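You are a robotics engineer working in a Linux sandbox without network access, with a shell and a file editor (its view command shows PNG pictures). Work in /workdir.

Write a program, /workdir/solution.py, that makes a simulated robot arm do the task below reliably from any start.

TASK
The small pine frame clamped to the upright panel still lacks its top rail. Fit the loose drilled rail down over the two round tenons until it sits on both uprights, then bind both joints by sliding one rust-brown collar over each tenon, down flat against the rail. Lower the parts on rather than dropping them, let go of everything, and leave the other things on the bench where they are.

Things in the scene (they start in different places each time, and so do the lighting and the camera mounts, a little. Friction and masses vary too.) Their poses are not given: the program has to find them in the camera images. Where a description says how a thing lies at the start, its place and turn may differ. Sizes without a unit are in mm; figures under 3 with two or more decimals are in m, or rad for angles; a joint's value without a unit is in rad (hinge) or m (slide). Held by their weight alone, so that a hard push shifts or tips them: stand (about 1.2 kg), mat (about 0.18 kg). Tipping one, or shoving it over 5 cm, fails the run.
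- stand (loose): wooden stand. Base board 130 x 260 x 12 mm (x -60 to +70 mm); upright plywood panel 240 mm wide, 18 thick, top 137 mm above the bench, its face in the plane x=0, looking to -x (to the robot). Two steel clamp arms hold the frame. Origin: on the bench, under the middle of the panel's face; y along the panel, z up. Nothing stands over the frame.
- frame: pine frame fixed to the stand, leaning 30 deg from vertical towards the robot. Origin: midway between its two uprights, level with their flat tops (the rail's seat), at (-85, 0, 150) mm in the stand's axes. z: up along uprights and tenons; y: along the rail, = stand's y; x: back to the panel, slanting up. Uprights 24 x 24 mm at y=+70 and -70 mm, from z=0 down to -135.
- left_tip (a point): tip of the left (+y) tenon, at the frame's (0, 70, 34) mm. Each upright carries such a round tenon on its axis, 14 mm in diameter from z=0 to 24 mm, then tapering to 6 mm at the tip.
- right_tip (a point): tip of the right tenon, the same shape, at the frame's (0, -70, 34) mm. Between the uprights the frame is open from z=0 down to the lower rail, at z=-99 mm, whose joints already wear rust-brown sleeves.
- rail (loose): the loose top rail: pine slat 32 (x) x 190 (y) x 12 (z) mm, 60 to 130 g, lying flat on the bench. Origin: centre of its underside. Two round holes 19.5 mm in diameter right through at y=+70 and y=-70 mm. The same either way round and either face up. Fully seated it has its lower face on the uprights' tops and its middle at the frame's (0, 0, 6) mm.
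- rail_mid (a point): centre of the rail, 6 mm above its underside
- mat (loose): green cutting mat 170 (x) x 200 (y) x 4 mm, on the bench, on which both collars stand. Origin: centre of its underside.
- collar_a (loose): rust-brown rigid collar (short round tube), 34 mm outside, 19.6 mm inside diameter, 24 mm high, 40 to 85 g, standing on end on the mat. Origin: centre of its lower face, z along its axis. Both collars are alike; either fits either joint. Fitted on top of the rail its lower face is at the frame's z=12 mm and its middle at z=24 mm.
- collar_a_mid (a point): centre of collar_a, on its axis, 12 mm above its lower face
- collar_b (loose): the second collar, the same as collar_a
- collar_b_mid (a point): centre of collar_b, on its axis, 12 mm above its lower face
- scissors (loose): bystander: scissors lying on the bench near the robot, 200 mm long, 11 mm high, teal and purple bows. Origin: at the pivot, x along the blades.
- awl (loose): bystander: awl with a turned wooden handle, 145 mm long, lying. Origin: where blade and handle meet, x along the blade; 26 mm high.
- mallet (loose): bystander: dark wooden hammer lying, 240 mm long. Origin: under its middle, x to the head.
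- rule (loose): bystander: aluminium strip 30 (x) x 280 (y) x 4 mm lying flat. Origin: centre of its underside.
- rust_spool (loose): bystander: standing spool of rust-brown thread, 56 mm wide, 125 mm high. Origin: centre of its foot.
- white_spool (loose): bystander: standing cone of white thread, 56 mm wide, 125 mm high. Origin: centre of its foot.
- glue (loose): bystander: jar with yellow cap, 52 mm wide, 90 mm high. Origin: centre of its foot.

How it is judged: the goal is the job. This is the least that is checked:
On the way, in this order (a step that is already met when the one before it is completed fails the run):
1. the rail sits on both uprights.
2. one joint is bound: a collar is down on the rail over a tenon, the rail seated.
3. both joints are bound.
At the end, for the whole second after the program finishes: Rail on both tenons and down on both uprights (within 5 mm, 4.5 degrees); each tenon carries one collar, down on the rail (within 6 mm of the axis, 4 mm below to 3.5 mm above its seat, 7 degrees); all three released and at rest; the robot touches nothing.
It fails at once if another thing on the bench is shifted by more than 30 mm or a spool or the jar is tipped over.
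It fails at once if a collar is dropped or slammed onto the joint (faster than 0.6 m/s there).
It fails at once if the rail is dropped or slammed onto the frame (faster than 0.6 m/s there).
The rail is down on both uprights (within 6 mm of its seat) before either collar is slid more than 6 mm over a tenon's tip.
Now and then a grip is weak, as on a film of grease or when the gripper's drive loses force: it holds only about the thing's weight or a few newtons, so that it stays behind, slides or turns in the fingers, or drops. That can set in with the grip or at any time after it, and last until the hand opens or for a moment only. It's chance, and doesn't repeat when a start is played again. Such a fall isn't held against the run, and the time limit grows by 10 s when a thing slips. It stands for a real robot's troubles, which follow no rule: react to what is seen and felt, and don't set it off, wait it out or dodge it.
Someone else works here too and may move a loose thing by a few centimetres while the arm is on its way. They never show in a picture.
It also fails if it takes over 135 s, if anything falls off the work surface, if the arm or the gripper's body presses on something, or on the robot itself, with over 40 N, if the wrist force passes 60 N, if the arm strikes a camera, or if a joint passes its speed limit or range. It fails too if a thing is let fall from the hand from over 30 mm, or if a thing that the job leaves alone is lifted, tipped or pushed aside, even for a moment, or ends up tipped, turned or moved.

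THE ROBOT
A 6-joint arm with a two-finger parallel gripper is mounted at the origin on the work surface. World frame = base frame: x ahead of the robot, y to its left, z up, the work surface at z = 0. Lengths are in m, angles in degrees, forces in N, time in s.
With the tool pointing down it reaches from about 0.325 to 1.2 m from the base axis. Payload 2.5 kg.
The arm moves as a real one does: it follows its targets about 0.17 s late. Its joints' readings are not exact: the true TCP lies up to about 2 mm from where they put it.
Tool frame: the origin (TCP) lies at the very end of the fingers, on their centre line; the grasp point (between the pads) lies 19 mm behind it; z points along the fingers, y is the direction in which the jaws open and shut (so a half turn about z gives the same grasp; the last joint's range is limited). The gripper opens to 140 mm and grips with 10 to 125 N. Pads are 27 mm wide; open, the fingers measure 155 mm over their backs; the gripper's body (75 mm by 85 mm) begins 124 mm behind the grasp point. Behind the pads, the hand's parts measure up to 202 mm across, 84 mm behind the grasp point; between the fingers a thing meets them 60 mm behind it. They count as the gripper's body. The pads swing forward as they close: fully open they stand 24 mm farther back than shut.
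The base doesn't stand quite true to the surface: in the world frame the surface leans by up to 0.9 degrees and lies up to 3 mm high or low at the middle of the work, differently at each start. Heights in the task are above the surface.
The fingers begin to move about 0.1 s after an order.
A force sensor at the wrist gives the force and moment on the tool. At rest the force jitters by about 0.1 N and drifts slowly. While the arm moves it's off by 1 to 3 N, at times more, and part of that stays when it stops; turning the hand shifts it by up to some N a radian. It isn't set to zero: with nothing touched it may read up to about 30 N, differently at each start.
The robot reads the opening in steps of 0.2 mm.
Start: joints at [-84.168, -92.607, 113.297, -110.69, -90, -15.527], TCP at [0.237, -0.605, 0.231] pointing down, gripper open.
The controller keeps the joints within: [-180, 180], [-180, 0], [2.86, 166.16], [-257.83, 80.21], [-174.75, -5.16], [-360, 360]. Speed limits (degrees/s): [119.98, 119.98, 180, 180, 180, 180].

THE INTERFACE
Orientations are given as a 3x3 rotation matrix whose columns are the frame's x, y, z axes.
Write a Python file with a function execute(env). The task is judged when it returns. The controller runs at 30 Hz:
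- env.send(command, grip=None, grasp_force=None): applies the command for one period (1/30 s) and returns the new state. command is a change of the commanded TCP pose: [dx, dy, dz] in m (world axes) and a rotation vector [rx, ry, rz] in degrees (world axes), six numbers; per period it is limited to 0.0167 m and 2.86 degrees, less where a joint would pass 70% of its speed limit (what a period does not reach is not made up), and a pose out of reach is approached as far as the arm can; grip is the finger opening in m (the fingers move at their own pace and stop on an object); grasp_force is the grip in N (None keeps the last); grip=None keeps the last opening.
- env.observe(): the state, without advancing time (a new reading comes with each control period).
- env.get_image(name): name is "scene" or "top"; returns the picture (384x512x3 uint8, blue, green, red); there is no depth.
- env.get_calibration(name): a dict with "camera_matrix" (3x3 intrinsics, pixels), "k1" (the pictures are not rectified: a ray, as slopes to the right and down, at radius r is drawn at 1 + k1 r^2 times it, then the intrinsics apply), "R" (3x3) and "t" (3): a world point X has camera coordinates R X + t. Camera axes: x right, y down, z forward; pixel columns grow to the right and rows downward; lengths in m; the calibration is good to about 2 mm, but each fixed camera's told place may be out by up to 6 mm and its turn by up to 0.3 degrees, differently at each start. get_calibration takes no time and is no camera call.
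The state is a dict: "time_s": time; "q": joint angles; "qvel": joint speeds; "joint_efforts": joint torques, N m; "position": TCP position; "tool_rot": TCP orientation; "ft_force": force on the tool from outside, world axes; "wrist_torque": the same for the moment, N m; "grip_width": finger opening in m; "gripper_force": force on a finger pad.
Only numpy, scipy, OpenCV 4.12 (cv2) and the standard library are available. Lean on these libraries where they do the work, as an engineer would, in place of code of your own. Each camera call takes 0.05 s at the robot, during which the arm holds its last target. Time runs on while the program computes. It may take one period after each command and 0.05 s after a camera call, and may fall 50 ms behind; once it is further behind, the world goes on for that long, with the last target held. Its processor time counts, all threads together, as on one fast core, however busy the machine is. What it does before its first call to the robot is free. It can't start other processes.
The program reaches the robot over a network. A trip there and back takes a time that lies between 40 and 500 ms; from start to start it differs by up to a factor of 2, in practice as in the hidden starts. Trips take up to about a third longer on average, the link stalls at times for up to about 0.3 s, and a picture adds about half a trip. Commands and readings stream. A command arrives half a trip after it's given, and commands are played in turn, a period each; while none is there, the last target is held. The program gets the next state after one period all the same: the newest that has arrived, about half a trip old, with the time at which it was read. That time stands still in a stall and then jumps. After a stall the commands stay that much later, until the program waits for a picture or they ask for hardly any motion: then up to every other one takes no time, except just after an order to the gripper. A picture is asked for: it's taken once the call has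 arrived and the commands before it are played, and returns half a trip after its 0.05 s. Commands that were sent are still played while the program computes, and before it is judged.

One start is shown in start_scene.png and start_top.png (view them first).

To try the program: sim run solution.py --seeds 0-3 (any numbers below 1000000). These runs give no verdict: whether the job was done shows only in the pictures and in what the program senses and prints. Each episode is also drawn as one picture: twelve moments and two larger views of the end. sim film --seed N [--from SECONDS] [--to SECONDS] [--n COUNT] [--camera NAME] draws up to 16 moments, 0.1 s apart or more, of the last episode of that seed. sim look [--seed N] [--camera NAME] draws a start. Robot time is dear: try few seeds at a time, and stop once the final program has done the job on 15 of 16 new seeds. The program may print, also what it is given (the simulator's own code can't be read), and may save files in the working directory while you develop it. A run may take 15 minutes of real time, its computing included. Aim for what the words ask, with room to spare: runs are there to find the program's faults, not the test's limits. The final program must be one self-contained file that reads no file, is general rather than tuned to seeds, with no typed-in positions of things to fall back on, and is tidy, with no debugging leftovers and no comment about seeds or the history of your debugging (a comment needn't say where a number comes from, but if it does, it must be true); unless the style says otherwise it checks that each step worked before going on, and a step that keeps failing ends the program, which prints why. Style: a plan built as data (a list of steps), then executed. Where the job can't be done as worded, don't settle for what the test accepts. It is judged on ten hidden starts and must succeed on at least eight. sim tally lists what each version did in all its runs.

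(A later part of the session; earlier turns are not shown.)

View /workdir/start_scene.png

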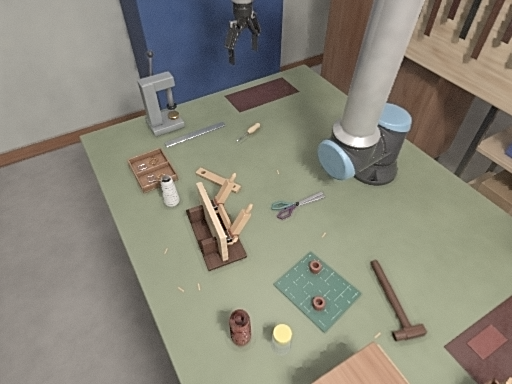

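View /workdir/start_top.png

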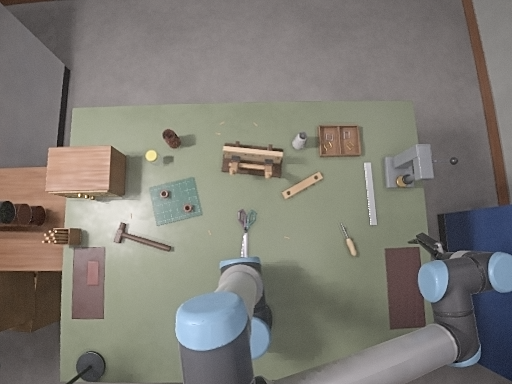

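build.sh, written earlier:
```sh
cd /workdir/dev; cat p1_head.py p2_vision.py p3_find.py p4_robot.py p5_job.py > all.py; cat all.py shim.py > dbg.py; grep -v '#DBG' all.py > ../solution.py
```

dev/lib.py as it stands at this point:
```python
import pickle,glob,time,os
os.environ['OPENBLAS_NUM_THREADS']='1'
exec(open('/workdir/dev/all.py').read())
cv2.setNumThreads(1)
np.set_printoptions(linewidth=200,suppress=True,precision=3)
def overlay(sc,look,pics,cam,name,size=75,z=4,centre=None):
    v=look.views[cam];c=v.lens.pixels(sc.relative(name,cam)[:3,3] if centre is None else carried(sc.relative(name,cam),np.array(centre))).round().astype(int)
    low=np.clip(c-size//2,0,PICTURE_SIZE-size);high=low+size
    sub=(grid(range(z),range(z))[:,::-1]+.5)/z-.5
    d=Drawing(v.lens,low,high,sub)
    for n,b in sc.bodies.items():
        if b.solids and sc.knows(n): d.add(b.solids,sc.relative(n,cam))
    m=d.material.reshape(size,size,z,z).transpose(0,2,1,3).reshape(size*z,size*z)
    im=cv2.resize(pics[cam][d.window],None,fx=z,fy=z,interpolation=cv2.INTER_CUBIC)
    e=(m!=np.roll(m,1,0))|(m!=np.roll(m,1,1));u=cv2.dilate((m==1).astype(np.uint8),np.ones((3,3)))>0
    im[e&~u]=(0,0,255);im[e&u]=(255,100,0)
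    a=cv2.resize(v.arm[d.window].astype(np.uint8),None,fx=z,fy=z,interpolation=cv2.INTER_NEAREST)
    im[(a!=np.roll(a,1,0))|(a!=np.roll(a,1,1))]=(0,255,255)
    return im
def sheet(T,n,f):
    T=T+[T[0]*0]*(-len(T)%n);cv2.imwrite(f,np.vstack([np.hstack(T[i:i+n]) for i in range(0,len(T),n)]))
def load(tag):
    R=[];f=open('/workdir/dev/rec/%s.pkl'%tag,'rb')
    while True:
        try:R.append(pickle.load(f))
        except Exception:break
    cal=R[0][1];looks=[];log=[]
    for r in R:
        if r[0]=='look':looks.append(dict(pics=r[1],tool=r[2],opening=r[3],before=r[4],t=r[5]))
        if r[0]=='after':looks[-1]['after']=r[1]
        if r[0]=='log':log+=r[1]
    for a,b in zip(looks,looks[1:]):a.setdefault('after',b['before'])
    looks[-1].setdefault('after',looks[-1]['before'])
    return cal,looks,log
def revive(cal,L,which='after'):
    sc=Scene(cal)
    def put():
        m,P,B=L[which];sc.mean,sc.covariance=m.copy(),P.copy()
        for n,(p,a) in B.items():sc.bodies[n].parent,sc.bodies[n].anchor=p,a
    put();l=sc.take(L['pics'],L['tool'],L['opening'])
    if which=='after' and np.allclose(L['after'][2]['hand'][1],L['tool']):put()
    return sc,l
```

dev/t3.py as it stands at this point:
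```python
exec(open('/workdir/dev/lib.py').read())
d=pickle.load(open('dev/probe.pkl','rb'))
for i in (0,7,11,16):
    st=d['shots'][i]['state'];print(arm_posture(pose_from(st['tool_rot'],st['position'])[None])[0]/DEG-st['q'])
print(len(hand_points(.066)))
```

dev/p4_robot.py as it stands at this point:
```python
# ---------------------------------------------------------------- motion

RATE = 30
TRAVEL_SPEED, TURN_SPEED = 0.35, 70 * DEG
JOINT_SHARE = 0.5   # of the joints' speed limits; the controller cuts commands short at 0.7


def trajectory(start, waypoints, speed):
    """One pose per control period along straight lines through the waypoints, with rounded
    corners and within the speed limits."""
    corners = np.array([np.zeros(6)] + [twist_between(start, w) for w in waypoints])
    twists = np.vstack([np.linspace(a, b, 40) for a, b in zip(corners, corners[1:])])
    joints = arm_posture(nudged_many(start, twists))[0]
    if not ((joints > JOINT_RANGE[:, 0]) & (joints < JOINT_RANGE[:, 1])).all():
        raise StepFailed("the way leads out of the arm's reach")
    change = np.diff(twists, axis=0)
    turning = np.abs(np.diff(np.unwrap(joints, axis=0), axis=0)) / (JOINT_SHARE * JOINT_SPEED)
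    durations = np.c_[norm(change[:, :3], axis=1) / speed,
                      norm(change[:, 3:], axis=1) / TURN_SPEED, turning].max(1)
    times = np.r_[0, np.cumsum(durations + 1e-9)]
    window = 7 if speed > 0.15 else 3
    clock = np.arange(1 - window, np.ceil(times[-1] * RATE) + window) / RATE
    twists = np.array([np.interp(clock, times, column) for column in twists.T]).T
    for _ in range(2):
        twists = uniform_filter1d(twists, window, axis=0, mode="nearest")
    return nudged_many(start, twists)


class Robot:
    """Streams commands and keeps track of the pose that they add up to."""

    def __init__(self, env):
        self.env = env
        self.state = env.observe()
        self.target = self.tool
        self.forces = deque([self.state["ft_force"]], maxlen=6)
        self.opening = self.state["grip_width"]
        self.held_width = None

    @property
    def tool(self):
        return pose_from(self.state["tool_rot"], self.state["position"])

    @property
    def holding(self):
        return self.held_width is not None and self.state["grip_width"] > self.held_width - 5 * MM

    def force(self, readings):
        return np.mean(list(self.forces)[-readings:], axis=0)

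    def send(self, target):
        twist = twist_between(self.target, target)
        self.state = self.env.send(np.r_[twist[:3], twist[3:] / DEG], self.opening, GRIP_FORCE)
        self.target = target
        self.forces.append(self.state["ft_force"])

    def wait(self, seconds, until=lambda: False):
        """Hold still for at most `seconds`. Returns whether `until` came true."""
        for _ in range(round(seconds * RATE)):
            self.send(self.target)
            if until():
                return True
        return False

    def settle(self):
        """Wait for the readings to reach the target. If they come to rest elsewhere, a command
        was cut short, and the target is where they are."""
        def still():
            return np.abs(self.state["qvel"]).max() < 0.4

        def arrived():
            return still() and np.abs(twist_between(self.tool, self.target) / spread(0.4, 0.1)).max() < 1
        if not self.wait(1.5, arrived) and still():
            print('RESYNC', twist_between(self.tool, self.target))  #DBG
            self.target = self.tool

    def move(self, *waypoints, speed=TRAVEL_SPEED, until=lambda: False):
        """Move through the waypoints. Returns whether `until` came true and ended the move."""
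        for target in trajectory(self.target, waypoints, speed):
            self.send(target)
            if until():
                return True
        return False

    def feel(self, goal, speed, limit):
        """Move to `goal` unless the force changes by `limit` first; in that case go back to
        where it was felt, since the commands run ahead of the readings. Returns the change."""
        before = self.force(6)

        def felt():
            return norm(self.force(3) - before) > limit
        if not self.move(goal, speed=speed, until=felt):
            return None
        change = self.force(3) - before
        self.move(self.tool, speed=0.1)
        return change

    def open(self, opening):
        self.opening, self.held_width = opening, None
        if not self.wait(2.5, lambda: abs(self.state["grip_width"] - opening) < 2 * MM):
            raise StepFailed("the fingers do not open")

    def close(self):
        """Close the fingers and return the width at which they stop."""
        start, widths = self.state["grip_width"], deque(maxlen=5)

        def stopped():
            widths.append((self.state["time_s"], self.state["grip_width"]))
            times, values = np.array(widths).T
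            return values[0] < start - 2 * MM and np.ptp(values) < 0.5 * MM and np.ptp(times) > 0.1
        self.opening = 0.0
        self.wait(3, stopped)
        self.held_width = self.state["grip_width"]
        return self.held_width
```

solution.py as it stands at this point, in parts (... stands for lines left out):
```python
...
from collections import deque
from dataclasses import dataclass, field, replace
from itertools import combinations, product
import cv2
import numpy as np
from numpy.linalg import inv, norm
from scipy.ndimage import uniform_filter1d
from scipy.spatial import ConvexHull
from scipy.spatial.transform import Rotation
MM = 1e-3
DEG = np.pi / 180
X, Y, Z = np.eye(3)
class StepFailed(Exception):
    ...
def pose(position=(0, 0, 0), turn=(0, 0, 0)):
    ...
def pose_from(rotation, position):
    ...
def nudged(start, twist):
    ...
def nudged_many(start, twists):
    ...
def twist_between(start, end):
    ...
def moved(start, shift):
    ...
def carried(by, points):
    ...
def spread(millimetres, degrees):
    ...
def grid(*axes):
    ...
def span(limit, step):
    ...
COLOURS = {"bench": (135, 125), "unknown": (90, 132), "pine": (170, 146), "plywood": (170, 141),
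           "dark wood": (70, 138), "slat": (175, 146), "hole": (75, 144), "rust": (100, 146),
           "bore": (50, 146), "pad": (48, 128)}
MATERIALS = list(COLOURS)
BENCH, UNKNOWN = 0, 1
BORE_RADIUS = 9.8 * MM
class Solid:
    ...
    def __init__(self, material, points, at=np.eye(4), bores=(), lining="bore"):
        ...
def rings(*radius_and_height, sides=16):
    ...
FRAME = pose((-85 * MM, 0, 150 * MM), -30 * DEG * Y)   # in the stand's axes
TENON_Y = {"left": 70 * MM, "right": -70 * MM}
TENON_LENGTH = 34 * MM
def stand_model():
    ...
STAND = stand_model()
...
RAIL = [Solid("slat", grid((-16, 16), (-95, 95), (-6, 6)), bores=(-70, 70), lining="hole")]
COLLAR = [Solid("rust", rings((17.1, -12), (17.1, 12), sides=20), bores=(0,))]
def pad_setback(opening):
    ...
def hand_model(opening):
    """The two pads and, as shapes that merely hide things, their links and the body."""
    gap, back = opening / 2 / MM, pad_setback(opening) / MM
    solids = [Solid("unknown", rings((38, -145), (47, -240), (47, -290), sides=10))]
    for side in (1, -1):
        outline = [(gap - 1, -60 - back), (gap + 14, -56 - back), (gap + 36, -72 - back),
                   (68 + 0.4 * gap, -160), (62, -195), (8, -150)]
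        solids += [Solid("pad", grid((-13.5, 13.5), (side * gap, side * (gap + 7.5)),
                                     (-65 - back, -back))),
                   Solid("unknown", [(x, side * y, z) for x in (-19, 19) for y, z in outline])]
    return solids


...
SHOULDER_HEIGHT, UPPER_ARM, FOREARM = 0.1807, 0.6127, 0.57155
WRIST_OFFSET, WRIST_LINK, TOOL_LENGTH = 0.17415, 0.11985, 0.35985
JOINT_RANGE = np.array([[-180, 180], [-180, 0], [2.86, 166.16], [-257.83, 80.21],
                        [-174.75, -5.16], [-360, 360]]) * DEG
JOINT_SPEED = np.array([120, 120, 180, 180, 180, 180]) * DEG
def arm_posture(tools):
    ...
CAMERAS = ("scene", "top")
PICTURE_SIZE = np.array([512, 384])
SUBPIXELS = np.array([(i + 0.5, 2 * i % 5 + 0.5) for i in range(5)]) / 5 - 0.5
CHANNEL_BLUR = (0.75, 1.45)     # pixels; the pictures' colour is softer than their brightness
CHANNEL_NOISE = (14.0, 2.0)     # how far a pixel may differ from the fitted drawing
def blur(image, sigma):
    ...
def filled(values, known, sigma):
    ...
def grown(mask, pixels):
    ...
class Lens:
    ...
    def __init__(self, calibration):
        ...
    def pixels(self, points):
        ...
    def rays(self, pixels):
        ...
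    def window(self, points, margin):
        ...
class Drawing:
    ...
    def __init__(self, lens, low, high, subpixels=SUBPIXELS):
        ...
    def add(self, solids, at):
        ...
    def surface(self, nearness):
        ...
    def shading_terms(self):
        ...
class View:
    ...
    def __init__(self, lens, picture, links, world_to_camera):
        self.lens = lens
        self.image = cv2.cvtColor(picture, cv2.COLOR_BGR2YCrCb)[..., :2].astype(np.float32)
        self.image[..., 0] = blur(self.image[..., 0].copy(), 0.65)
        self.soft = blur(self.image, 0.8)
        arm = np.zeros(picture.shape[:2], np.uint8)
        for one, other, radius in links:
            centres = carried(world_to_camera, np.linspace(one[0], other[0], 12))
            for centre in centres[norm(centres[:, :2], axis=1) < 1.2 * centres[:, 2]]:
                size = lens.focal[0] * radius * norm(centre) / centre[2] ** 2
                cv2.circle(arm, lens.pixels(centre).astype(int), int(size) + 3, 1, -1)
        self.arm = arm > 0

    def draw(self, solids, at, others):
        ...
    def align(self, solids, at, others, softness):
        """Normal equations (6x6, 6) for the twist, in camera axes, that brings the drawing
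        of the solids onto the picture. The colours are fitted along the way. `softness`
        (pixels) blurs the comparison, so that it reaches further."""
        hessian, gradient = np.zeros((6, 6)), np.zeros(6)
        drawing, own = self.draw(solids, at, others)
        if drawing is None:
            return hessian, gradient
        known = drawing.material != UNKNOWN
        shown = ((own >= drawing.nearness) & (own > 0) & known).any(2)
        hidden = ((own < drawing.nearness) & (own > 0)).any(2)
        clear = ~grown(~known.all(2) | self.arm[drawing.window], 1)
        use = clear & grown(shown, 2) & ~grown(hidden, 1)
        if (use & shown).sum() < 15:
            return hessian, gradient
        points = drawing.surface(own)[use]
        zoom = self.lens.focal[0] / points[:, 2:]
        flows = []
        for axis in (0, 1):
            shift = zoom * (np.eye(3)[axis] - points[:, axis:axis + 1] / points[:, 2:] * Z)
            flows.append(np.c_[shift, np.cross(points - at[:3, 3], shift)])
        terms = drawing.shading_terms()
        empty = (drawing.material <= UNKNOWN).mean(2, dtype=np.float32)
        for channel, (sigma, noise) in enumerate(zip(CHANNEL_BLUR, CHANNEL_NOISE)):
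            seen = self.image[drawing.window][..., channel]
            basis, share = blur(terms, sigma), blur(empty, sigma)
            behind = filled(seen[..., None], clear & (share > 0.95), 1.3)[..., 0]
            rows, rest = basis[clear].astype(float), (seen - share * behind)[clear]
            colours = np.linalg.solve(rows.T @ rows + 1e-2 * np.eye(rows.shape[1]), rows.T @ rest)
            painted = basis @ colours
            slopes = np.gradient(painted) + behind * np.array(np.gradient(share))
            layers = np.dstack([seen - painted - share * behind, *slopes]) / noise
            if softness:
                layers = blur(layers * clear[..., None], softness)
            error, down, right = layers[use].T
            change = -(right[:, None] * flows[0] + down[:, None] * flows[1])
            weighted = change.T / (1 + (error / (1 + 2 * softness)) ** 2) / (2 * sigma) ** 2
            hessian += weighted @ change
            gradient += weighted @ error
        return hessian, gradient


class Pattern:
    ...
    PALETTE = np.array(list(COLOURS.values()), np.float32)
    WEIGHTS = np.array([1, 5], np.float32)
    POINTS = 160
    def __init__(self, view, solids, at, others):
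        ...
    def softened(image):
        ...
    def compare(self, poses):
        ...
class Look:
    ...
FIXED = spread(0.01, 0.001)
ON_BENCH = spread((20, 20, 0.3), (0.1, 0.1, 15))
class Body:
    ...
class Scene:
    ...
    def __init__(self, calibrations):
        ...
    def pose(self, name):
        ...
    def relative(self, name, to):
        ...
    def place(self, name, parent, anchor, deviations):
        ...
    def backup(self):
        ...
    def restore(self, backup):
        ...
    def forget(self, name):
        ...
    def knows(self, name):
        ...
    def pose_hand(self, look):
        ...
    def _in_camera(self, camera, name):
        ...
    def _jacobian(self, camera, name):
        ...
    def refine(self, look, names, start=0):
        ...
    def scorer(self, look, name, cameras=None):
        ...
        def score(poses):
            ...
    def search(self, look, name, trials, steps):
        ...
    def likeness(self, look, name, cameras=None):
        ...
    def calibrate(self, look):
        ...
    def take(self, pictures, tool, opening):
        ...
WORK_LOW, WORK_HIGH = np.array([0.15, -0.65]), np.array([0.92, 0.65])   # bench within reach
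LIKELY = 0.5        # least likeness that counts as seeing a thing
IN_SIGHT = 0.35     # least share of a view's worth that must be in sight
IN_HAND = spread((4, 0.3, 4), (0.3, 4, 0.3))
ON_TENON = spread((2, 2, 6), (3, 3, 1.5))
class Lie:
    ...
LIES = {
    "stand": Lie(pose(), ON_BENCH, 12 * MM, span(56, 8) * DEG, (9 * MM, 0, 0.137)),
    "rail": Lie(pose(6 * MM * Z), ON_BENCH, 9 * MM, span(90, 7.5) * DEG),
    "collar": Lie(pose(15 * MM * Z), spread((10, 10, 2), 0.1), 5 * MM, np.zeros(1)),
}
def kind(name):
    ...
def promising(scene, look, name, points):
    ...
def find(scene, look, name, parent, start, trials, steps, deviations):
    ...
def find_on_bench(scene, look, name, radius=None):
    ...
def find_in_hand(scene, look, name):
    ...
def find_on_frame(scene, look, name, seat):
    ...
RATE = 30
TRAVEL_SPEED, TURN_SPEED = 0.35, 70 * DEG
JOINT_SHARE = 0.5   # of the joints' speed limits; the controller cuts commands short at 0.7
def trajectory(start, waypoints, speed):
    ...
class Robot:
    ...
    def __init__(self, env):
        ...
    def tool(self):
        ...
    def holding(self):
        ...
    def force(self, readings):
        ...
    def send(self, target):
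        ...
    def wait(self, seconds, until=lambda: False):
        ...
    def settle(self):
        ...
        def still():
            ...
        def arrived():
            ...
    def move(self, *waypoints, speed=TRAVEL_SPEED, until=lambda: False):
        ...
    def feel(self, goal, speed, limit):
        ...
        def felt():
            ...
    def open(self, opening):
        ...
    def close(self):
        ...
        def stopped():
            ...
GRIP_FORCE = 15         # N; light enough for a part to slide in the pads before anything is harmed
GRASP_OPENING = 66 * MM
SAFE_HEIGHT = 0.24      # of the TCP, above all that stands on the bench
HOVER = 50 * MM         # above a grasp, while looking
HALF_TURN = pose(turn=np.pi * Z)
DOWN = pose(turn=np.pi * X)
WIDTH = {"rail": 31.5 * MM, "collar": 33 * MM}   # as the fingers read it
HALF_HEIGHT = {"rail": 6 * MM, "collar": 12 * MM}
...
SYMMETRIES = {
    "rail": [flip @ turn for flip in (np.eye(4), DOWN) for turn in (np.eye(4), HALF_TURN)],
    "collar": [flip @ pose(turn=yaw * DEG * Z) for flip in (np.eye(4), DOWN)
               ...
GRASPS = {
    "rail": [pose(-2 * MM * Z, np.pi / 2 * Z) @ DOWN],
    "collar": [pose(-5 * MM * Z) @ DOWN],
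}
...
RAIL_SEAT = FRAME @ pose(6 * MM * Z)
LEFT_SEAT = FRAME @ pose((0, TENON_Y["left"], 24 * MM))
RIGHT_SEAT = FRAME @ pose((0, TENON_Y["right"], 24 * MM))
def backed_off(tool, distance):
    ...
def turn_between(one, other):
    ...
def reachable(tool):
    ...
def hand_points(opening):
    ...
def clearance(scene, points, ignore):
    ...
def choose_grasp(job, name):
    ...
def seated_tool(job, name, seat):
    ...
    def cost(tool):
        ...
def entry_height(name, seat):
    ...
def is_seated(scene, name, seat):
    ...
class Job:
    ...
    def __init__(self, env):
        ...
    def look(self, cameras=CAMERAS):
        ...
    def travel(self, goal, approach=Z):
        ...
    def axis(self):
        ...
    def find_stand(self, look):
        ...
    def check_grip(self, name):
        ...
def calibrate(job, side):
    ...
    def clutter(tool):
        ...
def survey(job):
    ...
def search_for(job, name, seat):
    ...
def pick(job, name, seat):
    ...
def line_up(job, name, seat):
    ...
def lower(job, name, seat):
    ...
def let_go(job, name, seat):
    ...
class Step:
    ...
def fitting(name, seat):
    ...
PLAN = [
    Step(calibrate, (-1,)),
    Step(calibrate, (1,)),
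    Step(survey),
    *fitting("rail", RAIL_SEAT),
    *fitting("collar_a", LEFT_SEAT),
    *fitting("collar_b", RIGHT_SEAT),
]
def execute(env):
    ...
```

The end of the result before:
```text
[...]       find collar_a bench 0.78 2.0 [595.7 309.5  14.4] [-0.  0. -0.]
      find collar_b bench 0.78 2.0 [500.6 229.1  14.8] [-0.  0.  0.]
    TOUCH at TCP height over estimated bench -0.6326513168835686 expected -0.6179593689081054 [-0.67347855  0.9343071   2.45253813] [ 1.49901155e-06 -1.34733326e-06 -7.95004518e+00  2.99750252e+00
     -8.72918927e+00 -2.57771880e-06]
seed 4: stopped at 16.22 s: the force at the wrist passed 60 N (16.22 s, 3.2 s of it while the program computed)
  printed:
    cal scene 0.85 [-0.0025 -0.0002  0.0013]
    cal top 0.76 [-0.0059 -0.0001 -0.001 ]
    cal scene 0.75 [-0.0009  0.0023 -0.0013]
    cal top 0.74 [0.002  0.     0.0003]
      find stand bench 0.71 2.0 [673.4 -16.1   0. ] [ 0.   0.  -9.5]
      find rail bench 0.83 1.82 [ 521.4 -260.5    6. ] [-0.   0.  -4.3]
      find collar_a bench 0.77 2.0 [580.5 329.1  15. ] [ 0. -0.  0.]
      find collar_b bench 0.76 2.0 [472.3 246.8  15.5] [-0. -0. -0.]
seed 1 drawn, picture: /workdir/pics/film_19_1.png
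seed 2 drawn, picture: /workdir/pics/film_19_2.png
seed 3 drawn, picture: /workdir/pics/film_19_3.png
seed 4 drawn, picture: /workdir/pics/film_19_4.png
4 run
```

```bash
cd /workdir; cat > dev/t4.py <<'E'
src=open('/workdir/dev/all.py').read()
exec(open('/workdir/dev/lib.py').read())
src=src.replace("            hessian += weighted @ change\n","            hessian += weighted @ change; COST.append(np.log1p(error**2).sum()/use.sum())\n")
src=src.replace('''grid((-13.5, 13.5), (side * gap, side * (gap + 7.5)),
                                     (-65 - back, -back))''','''grid((-PD[0], PD[0]), (side * (gap+PD[1]), side * (gap + PD[2])),
                                     (-65 - back, -back+PD[3]))''')
exec(src);COST=[];PD=[13.5,0,7.5,0]
d=pickle.load(open('dev/probe.pkl','rb'))
def run(pd):
    PD[:]=pd;sc=Scene(d['cal']);Ls=[]
    def L(i):
        s=d['shots'][i];st=s['state'];p={n:s[n] for n in CAMERAS}
        return sc.take(p,pose_from(st['tool_rot'],st['position']),st['grip_width'])
    sc.mean[:12]=0;sc.calibrate(L(8));cost=0;E=[]
    for i in (16,1,2,4,5,6,7,9,10,11,13,15,17): sc.refine(L(i),['hand'])
    m,P=sc.mean.copy(),sc.covariance.copy()
    for i in (1,2,4,5,6,7,8,9,10,11,13,15,16,17):
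        l=L(i);sc.refine(l,['hand']);E.append(np.r_[l.tool[:3,:3].T@sc.mean[sc.slot['hand']][:3]*1000])
        COST.clear();l.views['scene'].align(*sc._in_camera('scene','hand'),0);cost+=COST[0]
    return round(cost,3),np.sqrt((np.array(E)**2).mean(0)),sc.mean[:12]*1000
import io,contextlib
for pd in ([13.5,0,7.5,0],[13,0,7.5,0],[12.5,0,7.5,0],[14,0,7.5,0],[13.5,.5,7.5,0],[13.5,-.5,7.5,0],[13.5,0,6.5,0],[13.5,0,8.5,0],[13.5,0,7.5,-2],[13.5,0,7.5,-1],[13.5,0,7.5,1],[13.5,0,7.5,2]):
    with contextlib.redirect_stdout(io.StringIO()): r=run(pd)
    print(pd,*r)
E
python3 dev/t4.py
python3 - <<'E'
exec(open('/workdir/dev/ed.py').read())
cut('p4_robot.py','    def open(self','        self.opening, self.held_width = opening','''    def touch(self, direction, distance, lead, limit):
        """Creep along `direction` until the force against it rises by `limit`, and go back to
        where it did. The commands stay within `lead` of the readings, which bounds the force
        however late the readings are. Returns whether something was touched."""
        start, before = self.target, self.force(6)
        for _ in range(10 * RATE):
            self.send(moved(self.target, direction * np.clip(
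                lead - (self.target - self.tool)[:3, 3] @ direction, 0, CREEP_SPEED / RATE)))
            if (before - self.force(2)) @ direction > limit:
                self.send(moved(start, direction * ((self.tool - start)[:3, 3] @ direction)))
                return True
            if (self.target - start)[:3, 3] @ direction > distance:
                break
        return False

    def open(self, opening):
''')
edit('p4_robot.py','TRAVEL_SPEED, TURN_SPEED = 0.35, 70 * DEG','TRAVEL_SPEED, CREEP_SPEED, TURN_SPEED = 0.35, 0.004, 70 * DEG')
E
sh dev/build.sh; cat dev/all.py > dev/touch.py; cat >> dev/touch.py <<'E'

def touch(job,side):
    r=job.robot;sc=job.scene
    if side==0:
        p=sc.relative('rail','bench')@pose((0,0,-.006))
    else:
        p=pose((.3,.2*np.sign(sc.pose('collar_a')[1,3]),0))
    r.opening=.066
    t=sc.pose('bench')@p@pose(turn=np.pi/2*Z)@DOWN
    t=min([t,t@HALF_TURN],key=lambda q:turn_between(q,r.target))
    job.travel(backed_off(t,.05));l=job.look();sc.refine(l,['hand'])
    t[2,3]=(sc.pose('bench')@p)[2,3]
    r.move(backed_off(t,.004),speed=.06);r.settle();r.wait(.3)
    f=r.touch(-Z,.015,.0008,1.5)
    print('TOUCH',side,f,r.target[:3,3].round(5),'true-est',(r.target-t)[2,3]*1000+pad_setback(.066)*1000,(sc.mean[sc.slot['bench']]*1000).round(1))
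    r.move(backed_off(t,.03),speed=.06)
PLAN=PLAN[:3]+[Step(touch,(0,))]
E
cat dev/shim.py >> dev/touch.py; sim run dev/touch.py --seeds 1-4 | grep -v -e done -e find -e cal
```

```text
[13.5, 0, 7.5, 0] 3.33 [0.129 0.174 0.145] [ 6.975  0.003  2.029  2.008 -2.574 -0.111 -1.067 -1.049 -0.268 -1.363  1.322  3.184]
[13, 0, 7.5, 0] 3.104 [0.084 0.139 0.149] [ 6.329  1.236  0.866  0.715 -2.589  0.576 -1.286 -0.977 -0.231 -1.401  1.397  3.053]
[12.5, 0, 7.5, 0] 2.913 [0.069 0.115 0.148] [ 5.405  2.568 -0.643 -0.75  -2.674  1.403 -1.514 -0.916 -0.33  -1.342  1.577  2.815]
[14, 0, 7.5, 0] 3.503 [0.177 0.208 0.156] [ 7.571 -1.38   2.815  3.183 -2.698 -1.209 -0.801 -1.179 -0.075 -1.41   1.164  3.419]
[13.5, 0.5, 7.5, 0] 3.157 [0.113 0.15  0.161] [ 7.089  0.421  2.781  1.977 -2.79  -0.165 -1.161 -0.774  0.544 -1.285  1.324  2.884]
[13.5, -0.5, 7.5, 0] 3.576 [0.148 0.204 0.158] [ 6.937 -0.672  1.089  2.076 -2.382 -0.349 -0.908 -1.226 -0.516 -1.334  1.277  3.516]
[13.5, 0, 6.5, 0] 2.946 [0.122 0.145 0.144] [ 4.084  1.256 -1.945 -0.864 -3.481  1.125 -1.335 -1.16  -1.543 -1.299  1.484  3.486]
[13.5, 0, 8.5, 0] 4.005 [0.16  0.218 0.147] [10.047 -1.751  4.626  4.53  -1.298 -1.831 -0.77  -0.85   0.801 -1.583  1.     3.051]
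[13.5, 0, 7.5, -2] 3.275 [0.131 0.163 0.171] [ 5.098 -0.166  3.122  1.546 -3.552 -0.381 -1.751 -1.141  0.686 -1.501  1.682  3.443]
[13.5, 0, 7.5, -1] 3.255 [0.129 0.171 0.153] [ 6.02  -0.326  2.531  1.947 -3.049 -0.338 -1.388 -1.063  0.298 -1.517  1.457  3.432]
[13.5, 0, 7.5, 1] 3.298 [0.128 0.18  0.149] [ 7.932  0.031  1.082  2.012 -2.098 -0.193 -0.657 -1.061 -0.845 -1.333  1.115  3.004]
[13.5, 0, 7.5, 2] 3.315 [0.119 0.196 0.153] [ 8.736  0.131  0.139  1.987 -1.679 -0.075 -0.381 -1.094 -1.259 -1.303  0.947  3.306]
seed 1: ran (21.76 s, 3.17 s of it while the program computed)
  peaks (forces smoothed over 0.04 s; joint_speed as a share of its limit): {'wrist_N': 24.77, 'joint_speed': 0.5}
  printed:
    tag 0.4479
    TOUCH 0 True [ 0.52486 -0.27543 -0.00458] true-est 3.436921871302931 [-0.  -0.   1.   0.6  9.1 -0. ]
seed 2: ran (26.55 s, 3.33 s of it while the program computed)
  peaks (forces smoothed over 0.04 s; joint_speed as a share of its limit): {'wrist_N': 14.79, 'joint_speed': 0.5}; upsets: ['rail was moved 19 mm at 14.9 s']
  printed:
    tag 0.4739
    TOUCH 0 True [ 0.54609 -0.25977 -0.00748] true-est 2.100784140098371 [-0.   0.  -3.9  6.6 -0.1 -0. ]
seed 3: ran (26.43 s, 3.28 s of it while the program computed)
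  peaks (forces smoothed over 0.04 s; joint_speed as a share of its limit): {'wrist_N': 22.81, 'joint_speed': 0.5}; upsets: ['rail was moved 25 mm at 3.2 s']
  printed:
    tag 0.4743
    TOUCH 0 True [ 0.51084 -0.27127 -0.00782] true-est 0.4876305860345873 [ 0.  -0.  -8.   2.8 -8.8 -0. ]
seed 4: ran (21.47 s, 3.27 s of it while the program computed)
  peaks (forces smoothed over 0.04 s; joint_speed as a share of its limit): {'wrist_N': 23.94, 'joint_speed': 0.5}
  printed:
    tag 0.4321
    TOUCH 0 True [ 0.52137 -0.26059 -0.00097] true-est 4.380751056925533 [-0.  -0.   1.4  0.7  4.8 -0. ]
seed 1 drawn, picture: /workdir/pics/film_23_1.png
seed 2 drawn, picture: /workdir/pics/film_23_2.png
seed 3 drawn, picture: /workdir/pics/film_23_3.png
seed 4 drawn, picture: /workdir/pics/film_23_4.png
4 run
```

```bash
cd /workdir; cat > dev/t5.py <<'E'
src=open('/workdir/dev/all.py').read()
exec(open('/workdir/dev/lib.py').read())
src=src.replace("            hessian += weighted @ change\n","            hessian += weighted @ change; COST.append(np.log1p(error**2).sum()/use.sum())\n")
src=src.replace('''grid((-13.5, 13.5), (side * gap, side * (gap + 7.5)),
                                     (-65 - back, -back))''','''grid((-PD[0], PD[0]), (side * (gap+PD[1]), side * (gap + PD[2])),
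                                     (-65 - back, -back+PD[3]))''')
src=src.replace("        self.image[..., 0] = blur(self.image[..., 0].copy(), 0.65)\n        self.soft = blur(self.image, 0.8)\n","        self.image[..., 0] = blur(self.image[..., 0].copy(), 0.65)\n        self.soft = blur(self.image, 0.8)\n        self.image[..., 0]=(self.image[..., 0]/100)**G[0]*100/G[0]\n")
exec(src);COST=[];PD=[13.5,0,7.5,0];G=[1]
d=pickle.load(open('dev/probe.pkl','rb'))
from scipy.optimize import minimize
def run(pd):
    PD[:]=pd;sc=Scene(d['cal']);cost=0
    def L(i):
        s=d['shots'][i];st=s['state'];p={n:s[n] for n in CAMERAS}
        return sc.take(p,pose_from(st['tool_rot'],st['position']),st['grip_width'])
    sc.calibrate(L(8))
    for i in (1,2,4,5,6,7,9,10,11,13):
        l=L(i);sc.refine(l,['hand'])
        COST.clear();l.views['scene'].align(*sc._in_camera('scene','hand'),0);cost+=COST[0]
    return round(cost,3)
import io,contextlib
for g in (1,1.5,2.2):
  G[0]=g
  for i,vals in ((0,(11.5,12,12.5,13,13.5)),(1,(0,.5,1,1.5)),(2,(5.5,6,6.5,7,7.5))):
    out=[]
    for v in vals:
        pd=[12.5,.5,6.5,-.5];pd[i]=v
        with contextlib.redirect_stdout(io.StringIO()): out.append((v,float(run(pd))))
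    print(g,i,out)
E
python3 dev/t5.py; python3 - <<'E'
exec(open('/workdir/dev/lib.py').read())
for tag,t in (('0.4739',14.9),('0.4743',3.2)):
    cal,looks,log=load(tag);print([L['t'] for L in looks])
    for T,g,s in log[::3]:
        if abs(s['time_s']-t)<.4: print(s['time_s'],s['position'])
d=pickle.load(open('dev/probe.pkl','rb'))
sc=Scene(d['cal']);s=d['shots'][4]
print(cv2.cvtColor(s['scene'],cv2.COLOR_BGR2GRAY)[128:152,208:245] if 0 else '')
T=[]
for i in (4,5,6,8,9):
    s=d['shots'][i];st=s['state'];u=sc.lenses['scene'].pixels(carried(inv(sc.pose('scene')),st['position']-.03*st['tool_rot'][:,2]))
    T.append(cv2.resize(cv2.getRectSubPix(s['scene'],(35,35),tuple(map(float,u.round()))),None,fx=10,fy=10,interpolation=cv2.INTER_NEAREST))
sheet(T,5,'dev/a.png')
E
```

View /workdir/dev/a.png

```text
1 0 [(11.5, 1.613), (12, 1.514), (12.5, 1.534), (13, 1.632), (13.5, 1.762)]
1 1 [(0, 1.821), (0.5, 1.534), (1, 1.359), (1.5, 1.304)]
1 2 [(5.5, 1.897), (6, 1.642), (6.5, 1.534), (7, 1.594), (7.5, 1.744)]
1.5 0 [(11.5, 1.693), (12, 1.526), (12.5, 1.486), (13, 1.534), (13.5, 1.638)]
1.5 1 [(0, 1.73), (0.5, 1.486), (1, 1.337), (1.5, 1.301)]
1.5 2 [(5.5, 1.95), (6, 1.671), (6.5, 1.486), (7, 1.43), (7.5, 1.548)]
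2.2 0 [(11.5, 2.037), (12, 1.803), (12.5, 1.662), (13, 1.657), (13.5, 1.733)]
2.2 1 [(0, 1.933), (0.5, 1.662), (1, 1.559), (1.5, 1.538)]
2.2 2 [(5.5, 2.259), (6, 1.921), (6.5, 1.662), (7, 1.509), (7.5, 1.548)]
[1.4833, 5.4083, 8.9667, 16.425]
14.5417 [ 0.556 -0.196  0.239]
14.6333 [ 0.552 -0.223  0.234]
14.7333 [ 0.549 -0.244  0.22 ]
14.8667 [ 0.548 -0.257  0.186]
14.9667 [ 0.547 -0.259  0.154]
15.075 [ 0.547 -0.26   0.117]
[1.3333, 4.8583, 8.6083, 16.1083]
2.875 [ 0.462 -0.493  0.24 ]
2.975 [ 0.493 -0.477  0.239]
3.075 [ 0.525 -0.461  0.24 ]
3.1333 [ 0.543 -0.452  0.24 ]
3.2333 [ 0.574 -0.436  0.24 ]
3.375 [ 0.618 -0.414  0.24 ]
3.4667 [ 0.646 -0.4    0.239]
3.575 [ 0.673 -0.386  0.235]
```

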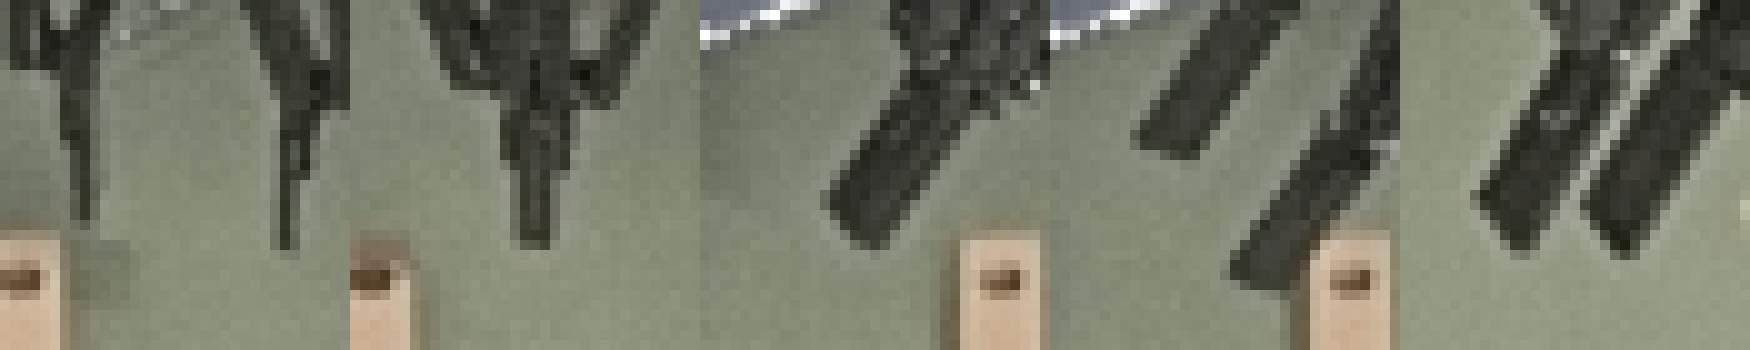

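```bash
cd /workdir; cat > dev/t6.py <<'E'
src=open('/workdir/dev/all.py').read()
exec(open('/workdir/dev/lib.py').read())
src=src.replace('''grid((-13.5, 13.5), (side * gap, side * (gap + 7.5)),
                                     (-65 - back, -back))''','''grid((-PD[0], PD[0]), (side * (gap+PD[1]), side * (gap + PD[2])),
                                     (-65 - back, -back+PD[3]))''')
src=src.replace("        self.image[..., 0] = blur(self.image[..., 0].copy(), 0.65)\n        self.soft = blur(self.image, 0.8)\n","        self.image[..., 0] = blur(self.image[..., 0].copy(), 0.65)\n        self.soft = blur(self.image, 0.8)\n        self.image[..., 0]=(self.image[..., 0]/100)**G[0]*100/G[0]\n")
src='\n'.join(l for l in src.split('\n') if '#DBG' not in l)
exec(src);PD=[13.5,0,7.5,0];G=[1]
TR={'0.4479':[0.52486,-0.27543,-0.00458],'0.4739':[0.54609,-0.25977,-0.00748],'0.4743':[0.51084,-0.27127,-0.00782],'0.4321':[0.52137,-0.26059,-0.00097]}
R={t:load(t) for t in TR}
def run(t):
    cal,looks,log=R[t];sc=Scene(cal);tk=lambda L:sc.take(L['pics'],L['tool'],L['opening'])
    l0=tk(looks[0]);sc.calibrate(tk(looks[1]));sc.calibrate(tk(looks[2]));sc.pose_hand(l0)
    old,_=revive(cal,looks[3],'before')
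    for n in ('stand','rail','collar_a','collar_b'):
        sc.place(n,'bench',old.relative(n,'bench'),LIES[kind(n)].deviations);sc.refine(l0,[n])
    e=lambda:(inv(sc.pose('bench'))@np.r_[TR[t],1])[2]*1000+pad_setback(.066)*1000
    a=e();sc.refine(tk(looks[3]),['hand']);J=np.zeros(48);J[14:17]=1,TR[t][1],-TR[t][0]
    return a,e(),np.sqrt(J@sc.covariance@J)*1000
for g,pd in ((1,[13.5,0,7.5,0]),(1,[12.3,1.1,7,0]),(1,[12.3,1.1,7,-1]),(1,[12.3,1.1,7,-2]),(1.5,[12.5,1.1,7,-1]),(2.2,[12.8,1.1,7.2,0])):
    G[0]=g;PD[:]=pd;print(g,pd,np.array([run(t) for t in TR]).T.round(1).tolist())
E
python3 dev/t6.py
```

```text
1 [13.5, 0, 7.5, 0] [[3.3, 1.4, 0.0, 4.7], [3.4, 1.9, 0.3, 4.5], [1.4, 1.4, 1.3, 1.3]]
Traceback (most recent call last):
  File "/workdir/dev/t6.py", line 21, in <module>
    G[0]=g;PD[:]=pd;print(g,pd,np.array([run(t) for t in TR]).T.round(1).tolist())
                                         ~~~^^^
  File "/workdir/dev/t6.py", line 13, in run
    l0=tk(looks[0]);sc.calibrate(tk(looks[1]));sc.calibrate(tk(looks[2]));sc.pose_hand(l0)
                    ~~~~~~~~~~~~^^^^^^^^^^^^^^
  File "<string>", line 586, in calibrate
StepFailed: the top camera does not show the finger pads
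```

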